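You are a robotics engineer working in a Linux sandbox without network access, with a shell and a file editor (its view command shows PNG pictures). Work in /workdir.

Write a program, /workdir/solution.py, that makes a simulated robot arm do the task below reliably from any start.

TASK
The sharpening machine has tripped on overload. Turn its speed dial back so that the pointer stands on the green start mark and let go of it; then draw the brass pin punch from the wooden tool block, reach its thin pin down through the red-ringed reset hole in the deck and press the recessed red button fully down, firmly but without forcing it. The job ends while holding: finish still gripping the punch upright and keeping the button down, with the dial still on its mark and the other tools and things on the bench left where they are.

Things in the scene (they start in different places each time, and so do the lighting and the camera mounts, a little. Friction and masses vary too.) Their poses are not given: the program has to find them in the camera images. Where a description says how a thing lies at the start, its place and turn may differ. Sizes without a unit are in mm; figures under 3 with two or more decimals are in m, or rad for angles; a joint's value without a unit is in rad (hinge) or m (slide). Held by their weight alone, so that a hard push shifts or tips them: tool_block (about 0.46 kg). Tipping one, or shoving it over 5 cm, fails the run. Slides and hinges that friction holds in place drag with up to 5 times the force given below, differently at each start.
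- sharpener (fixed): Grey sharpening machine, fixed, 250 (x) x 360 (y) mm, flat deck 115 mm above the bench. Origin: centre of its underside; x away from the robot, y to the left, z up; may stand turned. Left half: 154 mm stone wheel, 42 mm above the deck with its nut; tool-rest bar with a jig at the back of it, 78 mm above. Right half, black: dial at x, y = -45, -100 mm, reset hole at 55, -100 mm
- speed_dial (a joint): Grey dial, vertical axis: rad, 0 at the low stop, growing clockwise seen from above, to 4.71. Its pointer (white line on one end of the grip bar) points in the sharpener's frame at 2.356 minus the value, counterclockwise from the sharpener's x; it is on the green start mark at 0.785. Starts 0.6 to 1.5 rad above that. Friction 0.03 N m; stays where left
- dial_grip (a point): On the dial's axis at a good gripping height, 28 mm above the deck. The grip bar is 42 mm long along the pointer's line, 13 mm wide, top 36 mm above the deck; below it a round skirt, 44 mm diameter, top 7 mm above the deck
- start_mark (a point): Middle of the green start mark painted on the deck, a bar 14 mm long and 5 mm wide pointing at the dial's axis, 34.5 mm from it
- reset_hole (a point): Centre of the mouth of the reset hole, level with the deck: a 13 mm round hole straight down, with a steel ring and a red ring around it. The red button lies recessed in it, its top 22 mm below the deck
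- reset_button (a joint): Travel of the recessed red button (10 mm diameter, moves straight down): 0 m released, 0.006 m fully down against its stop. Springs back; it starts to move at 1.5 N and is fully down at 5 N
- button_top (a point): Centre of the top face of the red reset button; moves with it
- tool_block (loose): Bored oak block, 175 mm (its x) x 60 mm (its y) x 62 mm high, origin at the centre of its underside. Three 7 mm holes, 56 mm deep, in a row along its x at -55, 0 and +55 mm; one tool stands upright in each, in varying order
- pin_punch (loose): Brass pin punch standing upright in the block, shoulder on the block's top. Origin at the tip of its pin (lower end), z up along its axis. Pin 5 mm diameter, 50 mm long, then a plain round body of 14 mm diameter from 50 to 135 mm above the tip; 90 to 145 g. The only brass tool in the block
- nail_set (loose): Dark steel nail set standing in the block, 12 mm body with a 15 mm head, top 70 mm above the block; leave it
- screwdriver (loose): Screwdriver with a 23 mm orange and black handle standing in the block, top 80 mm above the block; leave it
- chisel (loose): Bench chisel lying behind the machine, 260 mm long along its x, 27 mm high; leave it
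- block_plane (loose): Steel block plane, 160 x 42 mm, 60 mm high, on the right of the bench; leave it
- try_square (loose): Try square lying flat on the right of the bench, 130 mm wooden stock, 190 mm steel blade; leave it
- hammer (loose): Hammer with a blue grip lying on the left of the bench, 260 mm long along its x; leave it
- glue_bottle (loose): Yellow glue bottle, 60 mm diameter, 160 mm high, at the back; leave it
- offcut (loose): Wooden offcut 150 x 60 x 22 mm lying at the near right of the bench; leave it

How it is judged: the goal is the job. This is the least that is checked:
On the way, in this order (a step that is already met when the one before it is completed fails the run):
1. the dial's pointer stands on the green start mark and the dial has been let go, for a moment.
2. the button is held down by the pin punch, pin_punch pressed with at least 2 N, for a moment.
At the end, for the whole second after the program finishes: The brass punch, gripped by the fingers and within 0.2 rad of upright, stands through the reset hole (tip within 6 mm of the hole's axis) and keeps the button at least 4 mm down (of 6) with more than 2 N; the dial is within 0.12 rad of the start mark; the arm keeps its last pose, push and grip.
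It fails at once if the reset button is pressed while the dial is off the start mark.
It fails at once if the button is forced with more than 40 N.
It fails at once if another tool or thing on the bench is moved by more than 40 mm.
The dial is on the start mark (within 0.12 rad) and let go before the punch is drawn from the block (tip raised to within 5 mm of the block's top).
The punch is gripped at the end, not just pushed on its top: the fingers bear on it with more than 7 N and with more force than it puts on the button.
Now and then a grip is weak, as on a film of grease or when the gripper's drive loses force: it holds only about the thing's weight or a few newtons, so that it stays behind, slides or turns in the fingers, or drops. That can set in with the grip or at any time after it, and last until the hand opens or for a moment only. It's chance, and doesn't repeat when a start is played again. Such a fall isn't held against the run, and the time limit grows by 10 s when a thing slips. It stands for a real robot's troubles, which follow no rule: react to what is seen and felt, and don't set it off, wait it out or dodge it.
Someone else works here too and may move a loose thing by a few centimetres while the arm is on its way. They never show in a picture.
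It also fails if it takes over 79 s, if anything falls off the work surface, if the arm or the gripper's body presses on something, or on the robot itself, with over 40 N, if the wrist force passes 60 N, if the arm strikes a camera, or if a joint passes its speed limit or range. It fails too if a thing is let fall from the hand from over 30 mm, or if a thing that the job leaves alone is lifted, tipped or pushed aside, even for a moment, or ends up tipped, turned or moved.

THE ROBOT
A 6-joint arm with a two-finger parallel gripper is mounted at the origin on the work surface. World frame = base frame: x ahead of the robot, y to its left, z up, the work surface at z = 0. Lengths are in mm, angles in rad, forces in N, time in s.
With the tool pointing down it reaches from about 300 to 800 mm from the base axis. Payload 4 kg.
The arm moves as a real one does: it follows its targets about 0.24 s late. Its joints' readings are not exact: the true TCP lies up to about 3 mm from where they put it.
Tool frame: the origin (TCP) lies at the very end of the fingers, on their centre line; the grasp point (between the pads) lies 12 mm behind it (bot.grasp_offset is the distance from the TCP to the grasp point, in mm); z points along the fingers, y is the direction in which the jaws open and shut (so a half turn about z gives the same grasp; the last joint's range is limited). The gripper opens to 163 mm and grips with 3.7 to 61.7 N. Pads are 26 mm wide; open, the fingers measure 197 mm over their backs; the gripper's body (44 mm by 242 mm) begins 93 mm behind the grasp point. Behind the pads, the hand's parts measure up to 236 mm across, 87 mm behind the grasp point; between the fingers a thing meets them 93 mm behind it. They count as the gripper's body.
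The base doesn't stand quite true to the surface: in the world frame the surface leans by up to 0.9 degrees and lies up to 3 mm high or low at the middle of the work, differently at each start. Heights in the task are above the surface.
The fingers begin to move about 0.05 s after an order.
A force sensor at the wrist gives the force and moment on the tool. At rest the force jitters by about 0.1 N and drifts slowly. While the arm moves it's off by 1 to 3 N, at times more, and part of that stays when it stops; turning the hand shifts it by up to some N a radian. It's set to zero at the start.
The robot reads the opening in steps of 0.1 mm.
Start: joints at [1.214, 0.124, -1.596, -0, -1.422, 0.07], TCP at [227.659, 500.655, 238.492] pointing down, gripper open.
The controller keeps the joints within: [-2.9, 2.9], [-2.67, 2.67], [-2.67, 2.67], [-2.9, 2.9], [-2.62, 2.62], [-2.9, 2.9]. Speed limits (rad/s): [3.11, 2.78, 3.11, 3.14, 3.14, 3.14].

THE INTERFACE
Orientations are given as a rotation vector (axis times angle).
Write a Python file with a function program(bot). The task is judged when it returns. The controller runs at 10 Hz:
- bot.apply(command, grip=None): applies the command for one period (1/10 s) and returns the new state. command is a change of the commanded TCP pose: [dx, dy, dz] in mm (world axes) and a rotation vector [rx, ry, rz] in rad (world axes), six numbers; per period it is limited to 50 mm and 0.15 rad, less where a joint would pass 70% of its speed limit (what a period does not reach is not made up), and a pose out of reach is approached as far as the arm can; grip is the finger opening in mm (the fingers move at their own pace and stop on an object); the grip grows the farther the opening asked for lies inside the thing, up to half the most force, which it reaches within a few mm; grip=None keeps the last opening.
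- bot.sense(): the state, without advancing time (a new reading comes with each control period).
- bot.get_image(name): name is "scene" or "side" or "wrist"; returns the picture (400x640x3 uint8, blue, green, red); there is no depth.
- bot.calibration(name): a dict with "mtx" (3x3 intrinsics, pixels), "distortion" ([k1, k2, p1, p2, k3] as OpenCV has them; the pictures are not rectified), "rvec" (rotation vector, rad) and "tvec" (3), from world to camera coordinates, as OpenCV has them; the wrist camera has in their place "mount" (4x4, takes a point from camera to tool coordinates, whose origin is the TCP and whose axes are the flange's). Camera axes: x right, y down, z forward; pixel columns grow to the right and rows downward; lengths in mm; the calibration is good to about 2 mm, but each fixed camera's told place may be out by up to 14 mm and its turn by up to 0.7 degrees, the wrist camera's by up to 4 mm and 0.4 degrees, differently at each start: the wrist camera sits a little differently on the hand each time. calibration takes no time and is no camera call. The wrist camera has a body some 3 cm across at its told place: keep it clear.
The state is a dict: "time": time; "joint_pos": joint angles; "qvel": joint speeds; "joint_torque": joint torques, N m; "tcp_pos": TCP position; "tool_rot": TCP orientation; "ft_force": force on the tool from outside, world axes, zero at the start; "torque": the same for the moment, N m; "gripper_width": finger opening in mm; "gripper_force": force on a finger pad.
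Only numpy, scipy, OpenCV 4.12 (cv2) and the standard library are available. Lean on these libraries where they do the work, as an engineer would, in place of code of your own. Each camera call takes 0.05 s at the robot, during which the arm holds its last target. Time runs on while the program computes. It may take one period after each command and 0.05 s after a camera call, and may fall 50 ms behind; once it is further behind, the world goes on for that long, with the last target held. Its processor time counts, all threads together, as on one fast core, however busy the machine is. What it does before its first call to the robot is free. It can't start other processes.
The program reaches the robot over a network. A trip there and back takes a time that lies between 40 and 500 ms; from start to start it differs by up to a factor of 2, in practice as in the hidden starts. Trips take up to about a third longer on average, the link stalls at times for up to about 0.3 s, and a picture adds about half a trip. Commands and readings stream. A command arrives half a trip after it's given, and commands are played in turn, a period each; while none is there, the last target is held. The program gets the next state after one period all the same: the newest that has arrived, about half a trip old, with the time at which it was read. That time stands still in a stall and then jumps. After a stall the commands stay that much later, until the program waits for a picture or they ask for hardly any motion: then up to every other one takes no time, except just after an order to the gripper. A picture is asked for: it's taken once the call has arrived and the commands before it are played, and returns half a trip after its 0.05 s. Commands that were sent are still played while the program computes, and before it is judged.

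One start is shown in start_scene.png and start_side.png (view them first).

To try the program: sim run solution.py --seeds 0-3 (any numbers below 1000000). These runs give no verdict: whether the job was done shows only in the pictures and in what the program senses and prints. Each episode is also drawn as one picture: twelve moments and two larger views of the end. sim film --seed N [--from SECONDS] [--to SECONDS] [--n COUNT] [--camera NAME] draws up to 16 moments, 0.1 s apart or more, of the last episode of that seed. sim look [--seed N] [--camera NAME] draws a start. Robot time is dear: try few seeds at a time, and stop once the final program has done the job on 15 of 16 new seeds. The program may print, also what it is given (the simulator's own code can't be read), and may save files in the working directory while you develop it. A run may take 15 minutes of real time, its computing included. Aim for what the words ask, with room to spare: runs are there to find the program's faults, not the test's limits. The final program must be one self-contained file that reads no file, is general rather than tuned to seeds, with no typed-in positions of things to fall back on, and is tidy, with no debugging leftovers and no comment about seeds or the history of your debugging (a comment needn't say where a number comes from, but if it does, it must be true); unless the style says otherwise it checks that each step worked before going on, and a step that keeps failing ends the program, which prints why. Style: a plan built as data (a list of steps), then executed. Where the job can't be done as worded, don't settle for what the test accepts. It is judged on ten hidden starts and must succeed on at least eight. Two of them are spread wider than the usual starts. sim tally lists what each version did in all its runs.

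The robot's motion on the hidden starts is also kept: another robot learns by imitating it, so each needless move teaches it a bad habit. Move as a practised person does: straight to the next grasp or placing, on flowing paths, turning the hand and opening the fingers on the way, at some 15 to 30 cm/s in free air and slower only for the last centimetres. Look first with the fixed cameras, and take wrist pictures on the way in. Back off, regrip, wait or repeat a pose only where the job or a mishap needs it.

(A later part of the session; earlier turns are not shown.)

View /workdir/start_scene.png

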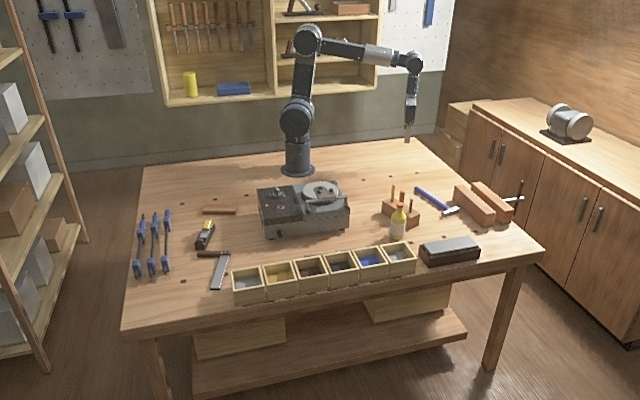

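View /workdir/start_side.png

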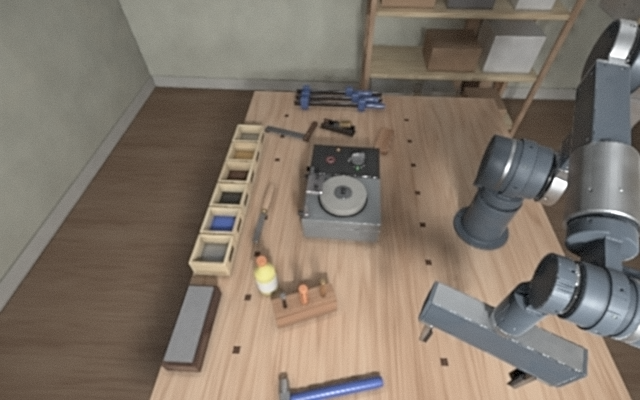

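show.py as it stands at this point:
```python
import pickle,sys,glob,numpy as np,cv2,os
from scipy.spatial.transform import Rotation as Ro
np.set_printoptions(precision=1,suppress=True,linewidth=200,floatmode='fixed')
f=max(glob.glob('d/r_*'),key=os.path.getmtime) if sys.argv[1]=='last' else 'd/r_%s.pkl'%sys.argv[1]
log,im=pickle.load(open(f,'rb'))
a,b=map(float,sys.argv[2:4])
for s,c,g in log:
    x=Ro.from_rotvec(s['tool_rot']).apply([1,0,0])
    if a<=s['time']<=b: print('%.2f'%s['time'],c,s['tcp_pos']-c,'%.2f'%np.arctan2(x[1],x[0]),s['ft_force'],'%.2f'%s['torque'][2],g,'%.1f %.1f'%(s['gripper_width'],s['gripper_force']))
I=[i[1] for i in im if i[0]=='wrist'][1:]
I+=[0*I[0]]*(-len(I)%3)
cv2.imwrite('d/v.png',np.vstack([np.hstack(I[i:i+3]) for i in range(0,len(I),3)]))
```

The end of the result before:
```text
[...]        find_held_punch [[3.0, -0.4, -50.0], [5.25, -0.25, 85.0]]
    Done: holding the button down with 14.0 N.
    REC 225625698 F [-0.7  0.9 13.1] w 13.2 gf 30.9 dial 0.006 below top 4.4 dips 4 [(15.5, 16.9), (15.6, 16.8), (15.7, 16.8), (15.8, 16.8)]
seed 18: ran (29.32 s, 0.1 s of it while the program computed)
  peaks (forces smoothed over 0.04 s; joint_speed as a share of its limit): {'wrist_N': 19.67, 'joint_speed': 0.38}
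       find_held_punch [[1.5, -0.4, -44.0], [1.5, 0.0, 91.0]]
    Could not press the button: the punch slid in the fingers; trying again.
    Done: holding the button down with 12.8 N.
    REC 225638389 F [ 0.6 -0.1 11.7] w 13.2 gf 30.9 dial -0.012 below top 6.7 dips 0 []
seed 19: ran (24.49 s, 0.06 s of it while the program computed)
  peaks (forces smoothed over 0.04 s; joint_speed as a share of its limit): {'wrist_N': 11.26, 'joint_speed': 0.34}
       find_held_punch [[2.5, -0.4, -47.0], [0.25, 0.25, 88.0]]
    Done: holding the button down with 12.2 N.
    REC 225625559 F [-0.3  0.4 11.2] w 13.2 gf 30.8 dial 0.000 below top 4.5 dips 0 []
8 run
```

```bash
cd /workdir; echo 18; python3 show.py 225638389 18.5 30; echo 13; python3 show.py 225590164 4.8 8.6;  python3 show.py 225590164 16.6 17.4; echo 17;  python3 show.py 225625698 15 16.3; echo 12; python3 show.py 225593276 0 30 | awk 'NR%6==0'
```

```text
18
18.53 [ 573.0 -104.1  263.6] [-0.7  9.5 30.5] -0.24 [ 0.5 -0.2 -0.9] -0.02 6.0 13.4 26.7
18.63 [ 573.0 -104.1  263.6] [-1.1  4.8 17.0] -0.24 [ 0.7 -0.0 -1.8] -0.02 6.0 13.4 26.7
18.74 [ 573.0 -104.1  263.6] [-0.9  2.5  8.1] -0.24 [ 0.3 -0.6 -1.7] -0.01 6.0 13.4 26.7
18.83 [ 573.0 -104.1  263.6] [-0.3  1.8  4.8] -0.24 [ 0.6  0.1 -1.4] -0.00 6.0 13.4 26.7
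19.23 [ 572.8 -104.9  262.7] [0.5 1.4 2.2] -0.24 [ 0.5  0.2 -1.3] -0.01 6.0 13.4 26.7
19.34 [ 572.0 -108.2  259.1] [1.3 4.6 5.5] -0.24 [ 0.5  0.2 -1.1] -0.01 6.0 13.4 26.7
19.44 [ 570.4 -114.8  252.0] [ 2.9 11.0 12.4] -0.24 [ 0.5  0.2 -0.9] -0.04 6.0 13.4 26.7
19.54 [ 568.2 -123.4  241.5] [ 5.0 18.7 21.9] -0.24 [ 0.9  0.1 -1.0] -0.01 6.0 13.4 26.7
19.64 [ 566.7 -129.7  230.1] [ 6.0 22.2 30.4] -0.24 [ 0.7  0.1 -0.6] -0.02 6.0 13.4 26.7
19.73 [ 566.2 -131.5  221.5] [ 5.3 19.4 33.8] -0.24 [ 1.2  0.2 -0.6] -0.02 6.0 13.4 26.7
19.84 [ 566.2 -131.8  215.8] [ 3.4 12.5 30.1] -0.24 [ 0.3  0.3 -0.8] -0.02 6.0 13.4 26.7
19.93 [ 566.2 -131.8  211.1] [ 1.7  7.2 25.7] -0.24 [ 0.5 -0.2 -0.9] -0.02 6.0 13.4 26.7
20.03 [ 566.2 -131.8  206.4] [ 0.5  3.5 21.5] -0.24 [ 0.2 -0.0 -1.2] -0.04 6.0 13.4 26.7
20.14 [ 566.2 -131.8  202.8] [ 0.2  1.7 17.7] -0.24 [ 0.6  0.0 -1.0] -0.03 6.0 13.4 26.7
20.24 [ 566.2 -131.8  201.6] [ 0.4  1.1 13.7] -0.24 [ 0.4 -0.0 -1.3] -0.03 6.0 13.4 26.7
20.32 [ 566.2 -131.8  201.5] [0.4 0.9 9.8] -0.24 [ 0.8  0.0 -1.3] -0.03 6.0 13.4 26.7
20.43 [ 566.2 -131.8  201.5] [0.2 0.8 5.4] -0.24 [ 0.7  0.4 -1.3] -0.01 6.0 13.4 26.7
20.54 [ 566.2 -131.8  199.3] [0.1 0.7 5.1] -0.24 [ 0.7  0.3 -1.2] -0.03 6.0 13.4 26.7
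20.64 [ 566.2 -131.8  197.1] [0.2 0.6 6.3] -0.24 [ 0.6  0.1 -1.4] -0.02 6.0 13.4 26.7
20.73 [ 566.2 -131.8  194.9] [0.4 0.5 8.0] -0.24 [ 0.7  0.2 -1.1] -0.01 6.0 13.4 26.7
20.83 [ 566.2 -131.8  194.4] [0.5 0.4 7.1] -0.24 [ 0.8  0.2 -1.3] -0.02 6.0 13.4 26.7
20.94 [ 566.2 -131.8  193.0] [0.3 0.5 6.2] -0.24 [ 0.2  0.3 -1.1] -0.03 6.0 13.4 26.7
21.04 [ 566.2 -131.8  190.8] [0.1 0.5 6.4] -0.24 [ 0.5  0.2 -1.6] -0.02 6.0 13.4 26.7
21.14 [ 566.2 -131.8  188.7] [0.1 0.5 7.1] -0.24 [ 0.6 -0.0 -1.1] -0.01 6.0 13.4 26.7
21.24 [ 566.2 -131.8  187.3] [0.3 0.5 7.2] -0.24 [ 0.4  0.0 -0.9] -0.03 6.0 13.4 26.7
21.34 [ 566.2 -131.8  186.0] [0.3 0.4 6.8] -0.24 [ 0.3 -0.0 -0.8] -0.02 6.0 13.4 26.7
21.43 [ 566.2 -131.8  184.8] [0.2 0.5 6.2] -0.24 [ 0.5 -0.3 -1.1] -0.01 6.0 13.4 26.7
21.54 [ 566.2 -131.8  184.1] [0.2 0.4 5.2] -0.24 [0.3 0.1 1.1] -0.01 6.0 13.4 26.7
21.64 [ 566.2 -131.8  184.0] [0.4 0.4 4.1] -0.24 [0.4 0.0 1.9] -0.02 6.0 13.4 26.7
21.73 [ 566.2 -131.8  183.6] [0.4 0.4 3.4] -0.24 [0.6 0.0 2.3] -0.02 6.0 13.4 26.7
21.84 [ 566.2 -131.8  182.9] [0.3 0.4 3.0] -0.24 [0.6 0.2 2.4] -0.04 6.0 13.4 26.7
21.94 [ 566.2 -131.8  182.0] [0.3 0.4 3.3] -0.24 [0.6 0.3 2.4] -0.03 6.0 13.4 26.7
22.04 [ 566.2 -131.8  181.3] [0.3 0.4 3.5] -0.24 [0.5 0.2 2.3] -0.01 6.0 13.4 26.7
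22.14 [ 566.2 -131.8  180.7] [0.3 0.4 3.4] -0.24 [ 0.6 -0.2  2.5] -0.01 6.0 13.4 26.7
22.24 [ 566.2 -131.8  180.3] [0.2 0.4 3.1] -0.24 [0.5 0.0 2.4] -0.01 6.0 13.4 26.7
22.33 [ 566.2 -131.8  179.4] [0.2 0.4 3.3] -0.24 [0.6 0.0 2.3] -0.01 6.0 13.4 26.7
22.43 [ 566.2 -131.8  178.6] [0.2 0.5 3.5] -0.24 [0.5 0.3 2.5] -0.03 6.0 13.4 26.7
22.54 [ 566.2 -131.8  178.2] [0.2 0.5 3.2] -0.24 [0.6 0.3 2.5] -0.02 6.0 13.4 26.7
22.64 [ 566.2 -131.8  177.6] [0.2 0.5 3.1] -0.24 [0.6 0.2 2.4] -0.01 6.0 13.4 26.7
22.73 [ 566.2 -131.8  176.7] [0.2 0.5 3.3] -0.24 [0.5 0.1 2.2] -0.03 6.0 13.4 26.7
22.84 [ 566.2 -131.8  175.8] [0.2 0.5 3.5] -0.24 [0.5 0.2 2.3] -0.02 6.0 13.4 26.7
22.93 [ 566.2 -131.8  175.2] [0.2 0.5 3.6] -0.24 [0.4 0.2 2.4] -0.02 6.0 13.4 26.7
23.04 [ 566.2 -131.8  174.8] [0.2 0.5 3.2] -0.24 [0.6 0.2 2.4] -0.00 6.0 13.4 26.7
23.14 [ 566.2 -131.7  175.6] [0.2 0.5 1.6] -0.24 [0.6 0.2 2.3] -0.02 6.0 13.4 26.7
23.24 [ 566.3 -131.5  178.2] [ 0.1  0.3 -1.7] -0.24 [ 0.4 -0.0  2.4] -0.03 6.0 13.2 30.8
23.33 [ 566.4 -131.3  180.8] [-0.0  0.1 -4.6] -0.24 [0.7 0.0 2.5] -0.01 6.0 13.2 30.8
23.43 [ 566.4 -131.2  181.5] [-0.1  0.1 -5.3] -0.24 [ 0.4 -0.1  2.8] -0.01 6.0 13.2 30.8
23.53 [ 566.4 -131.2  181.5] [-0.1  0.1 -5.3] -0.24 [0.7 0.0 2.9] -0.01 6.0 13.2 30.8
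23.63 [ 566.4 -131.2  181.5] [-1.2  0.2 -5.0] -0.24 [ 1.3 -0.0  2.7] -0.02 6.0 13.2 30.8
23.74 [ 566.4 -131.2  181.5] [-1.0  0.2 -3.2] -0.24 [ 1.1 -0.3  1.7] -0.01 20.0 13.2 30.8
23.84 [ 566.4 -131.2  181.5] [-0.5  0.1 -1.5] -0.24 [ 0.7 -0.2  0.6] -0.02 6.0 14.0 0.5
23.94 [ 566.4 -131.2  181.5] [-0.4  0.1 -0.5] -0.24 [ 0.7  0.0 -0.3] -0.01 6.0 18.5 0.0
24.04 [ 566.4 -131.2  181.5] [-0.4  0.1 -0.1] -0.24 [ 0.7  0.1 -1.3] -0.00 6.0 13.2 30.8
24.12 [ 566.4 -131.2  181.5] [-0.3  0.1  0.1] -0.24 [ 0.6  0.2 -1.3] 0.00 6.0 13.2 30.8
24.23 [ 566.4 -131.2  181.5] [-0.2  0.1  0.3] -0.24 [ 0.6  0.0 -1.3] -0.02 6.0 13.2 30.8
24.34 [ 566.4 -131.2  181.5] [-0.0  0.1  0.6] -0.24 [ 0.6  0.0 -1.5] -0.01 6.0 13.2 30.8
24.44 [ 566.4 -131.2  179.3] [0.0 0.0 2.9] -0.24 [ 0.6  0.2 -1.3] -0.02 6.0 13.2 30.8
24.54 [ 566.4 -131.2  177.1] [0.0 0.0 5.1] -0.24 [ 0.5  0.1 -1.4] -0.02 6.0 13.2 30.8
24.64 [ 566.4 -131.2  176.2] [0.0 0.1 6.0] -0.24 [ 0.5  0.1 -1.3] -0.01 6.0 13.2 30.8
24.74 [ 566.4 -131.2  176.2] [0.1 0.1 6.0] -0.24 [ 0.3  0.1 -1.2] -0.01 6.0 13.2 30.8
24.84 [ 566.4 -131.2  176.1] [ 1.3 -0.2  6.1] -0.24 [ 0.7  0.1 -1.3] -0.03 6.0 13.2 30.8
24.94 [ 566.4 -131.2  176.1] [1.6 0.0 5.3] -0.24 [ 0.7  0.2 -1.2] -0.04 6.0 13.2 30.8
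25.04 [ 566.4 -131.2  175.4] [1.1 0.3 4.4] -0.24 [ 1.1 -0.2  1.2] -0.01 6.0 13.2 30.9
25.14 [ 566.4 -131.2  174.6] [0.9 0.4 4.0] -0.24 [ 1.2 -0.1  1.7] -0.02 6.0 13.2 30.9
25.24 [ 566.4 -131.2  174.0] [0.7 0.5 3.9] -0.24 [ 1.2 -0.2  2.3] -0.02 6.0 13.2 30.8
25.33 [ 566.4 -131.2  173.8] [0.7 0.5 3.4] -0.24 [1.3 0.0 2.7] -0.03 6.0 13.2 30.9
25.44 [ 566.4 -131.2  173.5] [0.5 0.5 2.8] -0.24 [ 1.4 -0.1  3.0] -0.01 6.0 13.2 30.8
25.53 [ 566.4 -131.2  172.9] [0.5 0.5 2.7] -0.24 [ 1.5 -0.2  3.3] -0.04 6.0 13.2 30.8
25.62 [ 566.4 -131.2  172.6] [0.4 0.5 2.6] -0.24 [ 1.6 -0.3  3.8] -0.01 6.0 13.2 30.8
25.73 [ 566.4 -131.2  172.6] [0.5 0.5 2.4] -0.24 [ 1.4 -0.1  6.8] -0.03 6.0 13.2 30.8
25.84 [ 566.4 -131.2  172.5] [0.7 0.5 2.4] -0.24 [ 1.2 -0.1  9.0] -0.00 6.0 13.2 30.9
25.93 [ 566.4 -131.2  172.5] [0.8 0.5 2.4] -0.24 [ 1.1 -0.2 10.0] -0.03 6.0 13.2 30.9
26.04 [ 566.4 -131.2  172.5] [0.9 0.4 2.3] -0.24 [ 0.9 -0.2 11.0] -0.02 6.0 13.2 30.9
26.13 [ 566.4 -131.2  172.5] [1.0 0.4 2.3] -0.24 [ 0.9 -0.1 11.4] -0.02 6.0 13.2 30.9
26.24 [ 566.4 -131.2  172.5] [1.0 0.4 2.3] -0.24 [ 0.7 -0.2 11.7] -0.02 6.0 13.2 30.9
26.34 [ 566.4 -131.2  172.5] [1.0 0.4 2.3] -0.24 [ 0.7 -0.2 11.8] -0.01 6.0 13.2 30.9
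26.44 [ 566.4 -131.2  172.5] [1.0 0.4 2.3] -0.24 [ 0.8 -0.2 11.6] -0.03 6.0 13.2 30.9
26.53 [ 566.4 -131.2  172.5] [1.0 0.4 2.3] -0.24 [ 0.9 -0.0 11.6] -0.03 6.0 13.2 30.9
26.64 [ 566.4 -131.2  172.5] [1.0 0.4 2.3] -0.24 [ 0.6 -0.1 11.7] -0.02 6.0 13.2 30.9
26.74 [ 566.4 -131.2  172.5] [1.0 0.4 2.3] -0.24 [ 0.9 -0.2 11.6] -0.02 6.0 13.2 30.9
26.84 [ 566.4 -131.2  172.5] [1.0 0.4 2.2] -0.24 [ 0.9 -0.2 11.6] -0.02 6.0 13.2 30.9
26.94 [ 566.4 -131.2  172.5] [1.0 0.4 2.3] -0.24 [ 0.7 -0.1 11.6] -0.04 6.0 13.2 30.9
27.03 [ 566.4 -131.2  172.5] [1.0 0.4 2.3] -0.24 [ 0.9 -0.2 11.6] -0.01 6.0 13.2 30.9
27.13 [ 566.4 -131.2  172.5] [1.0 0.4 2.3] -0.24 [ 0.8 -0.3 11.6] -0.01 6.0 13.2 30.9
27.24 [ 566.4 -131.2  172.5] [1.0 0.4 2.3] -0.24 [ 0.8 -0.2 11.6] -0.02 6.0 13.2 30.9
13
4.83 [ 425.2 -108.1  150.1] [-1.9 -3.6 33.6] 0.16 [0.2 0.1 0.5] -0.01 38.0 38.1 0.0
4.92 [ 425.2 -108.1  143.6] [-0.6 -2.6 29.4] 0.13 [0.3 0.3 0.0] -0.01 38.0 38.1 0.0
5.03 [ 425.2 -108.1  137.4] [ 0.1 -1.6 24.9] 0.11 [0.3 0.2 0.1] -0.03 38.0 38.1 0.0
5.12 [ 425.2 -108.1  133.2] [ 0.2 -0.7 20.8] 0.10 [ 0.5  0.4 -0.0] -0.01 38.0 38.1 0.0
5.22 [ 425.2 -108.1  132.0] [ 0.4 -0.2 15.0] 0.10 [ 0.6  0.5 -0.2] -0.03 38.0 38.1 0.0
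5.33 [ 425.2 -108.1  132.0] [0.3 0.2 9.0] 0.10 [0.6 0.4 0.1] -0.01 19.0 38.1 0.0
5.42 [ 425.2 -108.1  132.0] [0.1 0.4 4.7] 0.10 [ 0.1  0.4 -0.1] -0.00 17.0 32.5 0.0
5.53 [ 425.2 -108.1  132.0] [0.2 0.5 2.7] 0.10 [0.3 0.4 0.1] -0.02 14.5 19.7 0.0
5.62 [ 425.2 -108.1  132.0] [0.3 0.5 1.9] 0.10 [0.3 0.5 0.3] -0.02 12.0 15.9 0.0
5.72 [ 425.2 -108.1  132.0] [ 0.6 -0.2  1.9] 0.10 [ -1.5 -13.3   1.5] -0.00 9.0 13.0 6.6
5.83 [ 425.2 -108.1  132.0] [ 0.6 -0.2  1.9] 0.10 [ -1.7 -12.6   1.8] -0.00 5.0 12.9 30.8
5.92 [ 425.2 -108.1  132.1] [ 0.6 -0.2  1.8] 0.10 [ -2.3 -12.4   3.7] 0.02 5.0 12.9 30.8
6.03 [ 425.2 -108.1  132.1] [ 0.6 -0.2  1.8] 0.10 [ -2.3 -12.4   4.7] -0.00 5.0 12.9 30.8
6.12 [ 425.2 -108.1  132.2] [ 0.6 -0.2  1.7] 0.10 [ -2.2 -12.4   4.7] -0.11 5.0 12.9 30.9
6.22 [ 425.3 -108.1  132.3] [ 0.6 -0.2  1.6] 0.12 [ -2.3 -12.8   5.0] -0.11 5.0 12.9 30.9
6.33 [ 425.3 -108.1  132.4] [ 0.5 -0.2  1.5] 0.15 [ -2.3 -13.7   4.5] -0.10 5.0 12.9 30.9
6.42 [ 425.4 -108.2  132.6] [ 0.5 -0.2  1.3] 0.19 [ -1.9 -14.9   4.5] -0.10 5.0 12.9 30.9
6.53 [ 425.4 -108.2  132.7] [ 0.4 -0.2  1.2] 0.27 [ -0.9 -15.5   4.4] -0.12 5.0 12.9 30.9
6.62 [ 425.5 -108.2  132.9] [ 0.4 -0.2  1.0] 0.36 [ -1.0 -16.3   6.4] -0.12 5.0 12.9 30.9
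6.72 [ 425.5 -108.2  133.1] [ 0.3 -0.3  0.8] 0.46 [ -0.4 -18.1   5.8] -0.12 5.0 12.9 30.9
6.78 [ 425.6 -108.2  133.2] [ 0.3 -0.3  0.7] 0.52 [  0.5 -17.3   6.4] -0.10 5.0 12.9 30.9
6.78 [ 425.7 -108.3  133.4] [ 0.2 -0.3  0.5] 0.52 [  0.5 -17.3   6.4] -0.10 5.0 12.9 30.9
7.02 [ 425.7 -108.3  133.5] [ 0.3 -0.3  0.3] 0.76 [  2.9 -19.5   7.3] -0.11 5.0 12.9 30.9
7.12 [ 425.8 -108.3  133.7] [ 0.3 -0.3  0.2] 0.86 [  2.9 -19.0   7.9] -0.11 5.0 12.9 30.9
7.22 [ 425.8 -108.3  133.8] [ 0.2 -0.3  0.1] 0.95 [  3.0 -20.0   7.5] -0.11 5.0 12.9 30.9
7.33 [ 425.8 -108.3  133.9] [ 0.3 -0.4  0.0] 1.04 [  2.6 -20.4   6.8] -0.11 5.0 12.9 30.9
7.42 [ 425.8 -108.3  133.9] [ 0.3 -0.4 -0.0] 1.14 [  1.6 -20.9   6.9] -0.12 5.0 12.9 30.9
7.53 [ 425.8 -108.3  133.9] [ 0.4 -0.4 -0.0] 1.23 [  1.6 -20.3   6.9] -0.10 5.0 12.9 30.9
7.62 [ 425.8 -108.3  133.9] [ 0.4 -0.4 -0.0] 1.30 [  0.8 -20.4   6.1] -0.08 5.0 12.9 30.9
7.72 [ 425.8 -108.3  133.9] [ 0.5 -0.4 -0.0] 1.34 [  1.2 -20.1   6.0] -0.08 5.0 12.9 30.9
7.83 [ 425.8 -108.3  133.9] [ 0.5 -0.4 -0.0] 1.37 [  1.0 -20.1   5.7] -0.07 5.0 12.9 30.9
7.92 [ 425.8 -108.3  133.9] [ 0.5 -0.4 -0.0] 1.39 [  0.9 -20.4   5.6] -0.10 38.0 12.9 30.9
8.03 [ 425.8 -108.3  133.9] [ 0.5 -0.4 -0.0] 1.40 [  0.8 -20.3   5.6] -0.08 38.0 12.9 30.9
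8.12 [ 425.8 -108.3  133.9] [ 0.1  0.9 -0.4] 1.40 [-0.3  0.1 -0.2] 0.01 38.0 22.2 0.0
16.62 [467.8  82.6 323.0] [-24.7  85.2   4.3] -0.16 [ 0.3  0.8 -1.6] -0.01 6.0 13.2 30.8
16.71 [476.2  57.4 323.0] [-25.4  87.2   4.3] -0.16 [ 1.4  0.7 -1.0] -0.02 6.0 13.2 30.8
16.82 [484.5  32.1 323.0] [-25.8  84.7   4.1] -0.16 [ 0.8  0.2 -0.8] -0.01 6.0 13.2 30.8
16.91 [492.9   6.8 323.0] [-27.7  86.5   3.4] -0.16 [1.6 0.2 0.1] -0.01 6.0 13.2 30.8
17.01 [501.2 -18.5 323.0] [-28.0  86.5   3.4] -0.16 [ 0.4  0.8 -1.0] -0.03 6.0 13.5 14.9
17.12 [509.5 -43.5 322.6] [-27.4  84.3   4.0] -0.16 [ 0.0  0.1 -1.4] -0.04 6.0 13.2 30.9
17.22 [516.9 -65.7 318.7] [-26.8  81.3   7.8] -0.16 [ 0.2  0.6 -0.4] -0.02 6.0 13.2 30.8
17.32 [522.3 -82.2 309.3] [-24.3  72.7  17.1] -0.16 [ 0.9  0.4 -0.9] -0.02 6.0 13.2 30.9
17
15.00 [498.0 386.1 106.3] [0.2 0.1 1.9] 0.16 [ 0.3 -0.2  0.1] -0.00 13.0 18.4 0.0
15.10 [498.0 386.1 106.3] [0.3 0.2 1.5] 0.16 [0.4 0.1 0.3] 0.02 10.0 16.3 0.0
15.20 [498.0 386.1 106.3] [0.3 0.2 1.1] 0.16 [ 0.2 -0.4  2.0] 0.01 6.0 13.7 5.4
15.30 [498.0 386.1 106.3] [0.3 0.2 1.1] 0.16 [ 0.4 -0.8  4.3] 0.00 6.0 13.2 30.8
15.40 [498.0 386.1 107.6] [ 0.3  0.2 -0.3] 0.16 [ 0.5 -0.6  1.8] 0.01 6.0 13.4 22.6
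15.50 [498.0 386.1 113.0] [ 0.2  0.1 -6.1] 0.16 [ 0.3 -0.3  1.4] 0.01 6.0 13.5 16.9
15.60 [498.0 386.1 122.3] [  0.1   0.0 -15.8] 0.16 [ 0.3 -0.0  1.5] -0.01 6.0 13.5 16.8
15.69 [498.0 386.1 133.1] [  0.1   0.0 -26.6] 0.16 [ 0.3 -0.2  1.4] 0.02 6.0 13.5 16.8
15.79 [498.0 386.1 143.9] [ -0.4  -0.5 -37.4] 0.16 [ 0.8  0.2 -0.5] 0.00 6.0 13.5 16.8
15.89 [498.0 386.1 154.7] [ -2.2  -2.0 -45.3] 0.16 [ 0.5  2.2 -3.1] 0.01 6.0 13.4 31.0
16.00 [498.0 386.1 166.4] [ -1.5  -1.4 -46.5] 0.16 [ 0.1  0.4 -2.0] 0.00 6.0 13.2 30.8
16.10 [498.0 386.1 181.5] [ -0.4  -0.4 -49.4] 0.16 [-1.1 -0.8 -2.3] 0.02 6.0 13.2 30.8
16.20 [498.0 386.1 201.8] [  0.1   0.0 -58.4] 0.16 [-0.6 -0.4 -1.8] 0.03 6.0 13.2 30.8
16.29 [498.0 386.1 226.6] [  0.1   0.0 -73.1] 0.16 [-1.0 -0.9 -2.0] -0.00 6.0 13.2 30.8
12
0.88 [258.1 429.1 236.4] [-22.1  52.0   1.9] 1.14 [-0.5  0.6 -0.1] 0.00 38.0 78.4 0.0
1.48 [319.5 284.9 232.8] [-29.6  73.8   3.4] 1.08 [0.1 1.3 0.2] -0.02 38.0 38.1 0.0
2.08 [381.0 140.6 229.2] [-29.1  74.6   3.0] 1.02 [1.2 0.0 0.7] 0.02 38.0 38.1 0.0
2.68 [439.6   3.1 225.8] [-29.8  67.1   1.6] 0.96 [-0.1  0.5 -0.9] 0.02 38.0 38.1 0.0
3.28 [452.4 -27.0 225.0] [-3.4  6.0  0.4] 0.92 [-0.1 -0.3  0.0] 0.00 38.0 38.1 0.0
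4.09 [448.6 -22.4 183.9] [ 5.6 -4.4 36.1] 0.95 [-0.4  0.8  0.9] 0.02 38.0 38.1 0.0
4.68 [447.2 -20.7 132.6] [ 0.3 -1.0 20.7] 1.11 [-0.1  0.3 -0.1] -0.01 38.0 38.1 0.0
5.29 [447.2 -20.7 131.3] [0.5 0.0 1.2] 1.12 [-0.9 -3.0  4.7] 0.15 9.0 12.9 30.1
5.89 [447.3 -20.6 131.7] [0.4 0.0 0.8] 1.17 [-0.7 -4.0  8.5] -0.14 5.0 12.9 30.8
6.49 [447.6 -20.6 132.4] [ 0.3 -0.0  0.0] 1.69 [ 3.8 -7.3  8.8] -0.17 5.0 12.9 30.8
7.09 [447.7 -20.6 132.5] [ 0.4  0.0 -0.0] 1.96 [ 5.5 -5.8  8.2] -0.15 38.0 12.9 30.8
8.07 [447.7 -20.4 166.5] [ -1.0  -0.2 -31.6] 1.97 [-0.4  0.0 -0.7] 0.01 38.0 38.1 0.0
8.67 [453.2  50.8 219.3] [ -2.0 -49.2  -8.3] 1.85 [-0.6 -1.0  0.3] 0.01 38.0 38.1 0.0
9.27 [462.0 163.3 219.3] [ -3.3 -57.8   3.6] 1.32 [ 0.4  0.4 -0.2] -0.00 38.0 38.1 0.0
9.87 [470.7 275.7 219.3] [ -4.1 -58.1   4.0] 0.74 [-0.0  0.1  0.4] 0.02 38.0 38.1 0.0
10.47 [479.4 387.3 219.3] [ -3.3 -56.3   4.4] 0.17 [0.3 0.6 0.3] -0.00 38.0 38.1 0.0
11.07 [482.4 426.2 219.3] [-0.2 -8.7  3.7] -0.27 [0.1 0.6 0.4] 0.01 38.0 38.1 0.0
11.82 [499.2 423.9 192.3] [-16.6   2.7  24.7] -0.32 [-0.4 -0.1  0.3] 0.01 38.0 38.1 0.0
12.43 [511.2 422.2 122.3] [-0.7  0.8 31.1] -0.32 [-0.1  0.3 -0.2] 0.02 38.0 38.1 0.0
13.03 [511.2 422.2 107.3] [-0.0  0.1  2.3] -0.32 [0.0 0.5 0.2] 0.00 15.5 19.7 0.0
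13.62 [511.2 422.2 123.5] [  0.4   0.3 -14.9] -0.32 [-0.9 -0.4  7.8] 0.01 6.0 13.2 30.9
14.22 [511.2 422.2 204.1] [  0.0  -0.1 -48.4] -0.32 [ 0.6 -0.4 -1.9] 0.03 6.0 13.2 30.9
14.82 [516.6 366.4 320.0] [ -3.3  49.1 -46.3] -0.32 [ 0.2  0.7 -0.6] 0.02 6.0 13.2 30.8
15.42 [531.8 207.4 322.3] [-7.4 84.4  2.6] -0.32 [ 0.1  0.7 -2.2] 0.01 6.0 13.2 30.8
16.02 [545.9  60.4 308.7] [-6.3 70.6 16.4] -0.32 [ 0.6  0.1 -1.2] 0.02 6.0 13.2 30.8
16.62 [547.7  42.5 262.3] [-0.7  3.1 12.6] -0.32 [ 0.1  0.8 -1.3] 0.01 6.0 13.2 30.8
17.40 [541.1  24.8 241.8] [ 6.2 15.5 18.1] -0.32 [-0.4  0.7 -0.6] 0.01 6.0 13.2 30.8
18.00 [538.6  18.2 205.5] [ 0.5  0.6 15.6] -0.32 [ 0.1  0.0 -0.4] 0.00 6.0 13.2 30.8
18.60 [538.6  18.2 196.3] [0.3 0.1 6.8] -0.32 [-0.2  0.1 -0.8] 0.01 6.0 13.2 30.8
19.20 [538.6  18.2 186.8] [0.2 0.1 4.2] -0.32 [-0.3  0.5  1.6] 0.00 6.0 13.2 30.8
19.80 [538.6  18.2 184.5] [0.6 0.1 2.1] -0.32 [-0.6  0.0  8.8] -0.01 6.0 13.2 30.8
20.40 [538.6  18.2 184.8] [0.9 0.1 1.7] -0.32 [-0.9 -0.1 12.9] 0.02 6.0 13.2 30.9
21.00 [538.6  18.2 185.2] [0.9 0.1 1.3] -0.32 [-0.8 -0.0 12.9] 0.01 6.0 13.2 30.9
21.60 [538.6  18.2 185.5] [1.0 0.1 1.0] -0.32 [-1.0 -0.0 12.9] 0.01 6.0 13.2 30.9
22.20 [538.6  18.2 185.9] [1.0 0.1 0.6] -0.32 [-1.0  0.0 13.0] 0.02 6.0 13.2 30.9
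22.80 [538.6  18.2 186.3] [0.9 0.1 0.2] -0.32 [-1.0 -0.0 12.8] 0.01 6.0 13.2 30.9
23.40 [538.6  18.2 186.6] [ 1.0  0.1 -0.1] -0.32 [-1.0 -0.1 12.9] -0.01 6.0 13.2 30.9
24.00 [538.6  18.2 187.0] [ 0.9  0.1 -0.5] -0.32 [-0.7  0.0 12.8] 0.01 6.0 13.2 30.9
24.60 [538.6  18.2 187.4] [ 0.7  0.1 -0.9] -0.32 [-0.6  0.1 12.8] 0.00 6.0 13.2 30.8
25.20 [538.6  18.2 187.7] [ 0.5  0.1 -1.2] -0.32 [-0.4  0.3 12.7] 0.02 6.0 13.2 30.8
25.80 [538.6  18.2 188.1] [ 0.3  0.1 -1.6] -0.32 [-0.4  0.4 12.8] 0.00 6.0 13.2 30.8
26.40 [538.6  18.2 188.4] [ 0.1  0.0 -1.9] -0.32 [-0.4  0.5 12.6] 0.01 6.0 13.2 30.8
27.00 [538.6  18.2 188.4] [ 0.0  0.0 -1.9] -0.32 [-0.2  0.5 12.6] 0.02 6.0 13.2 30.8
```

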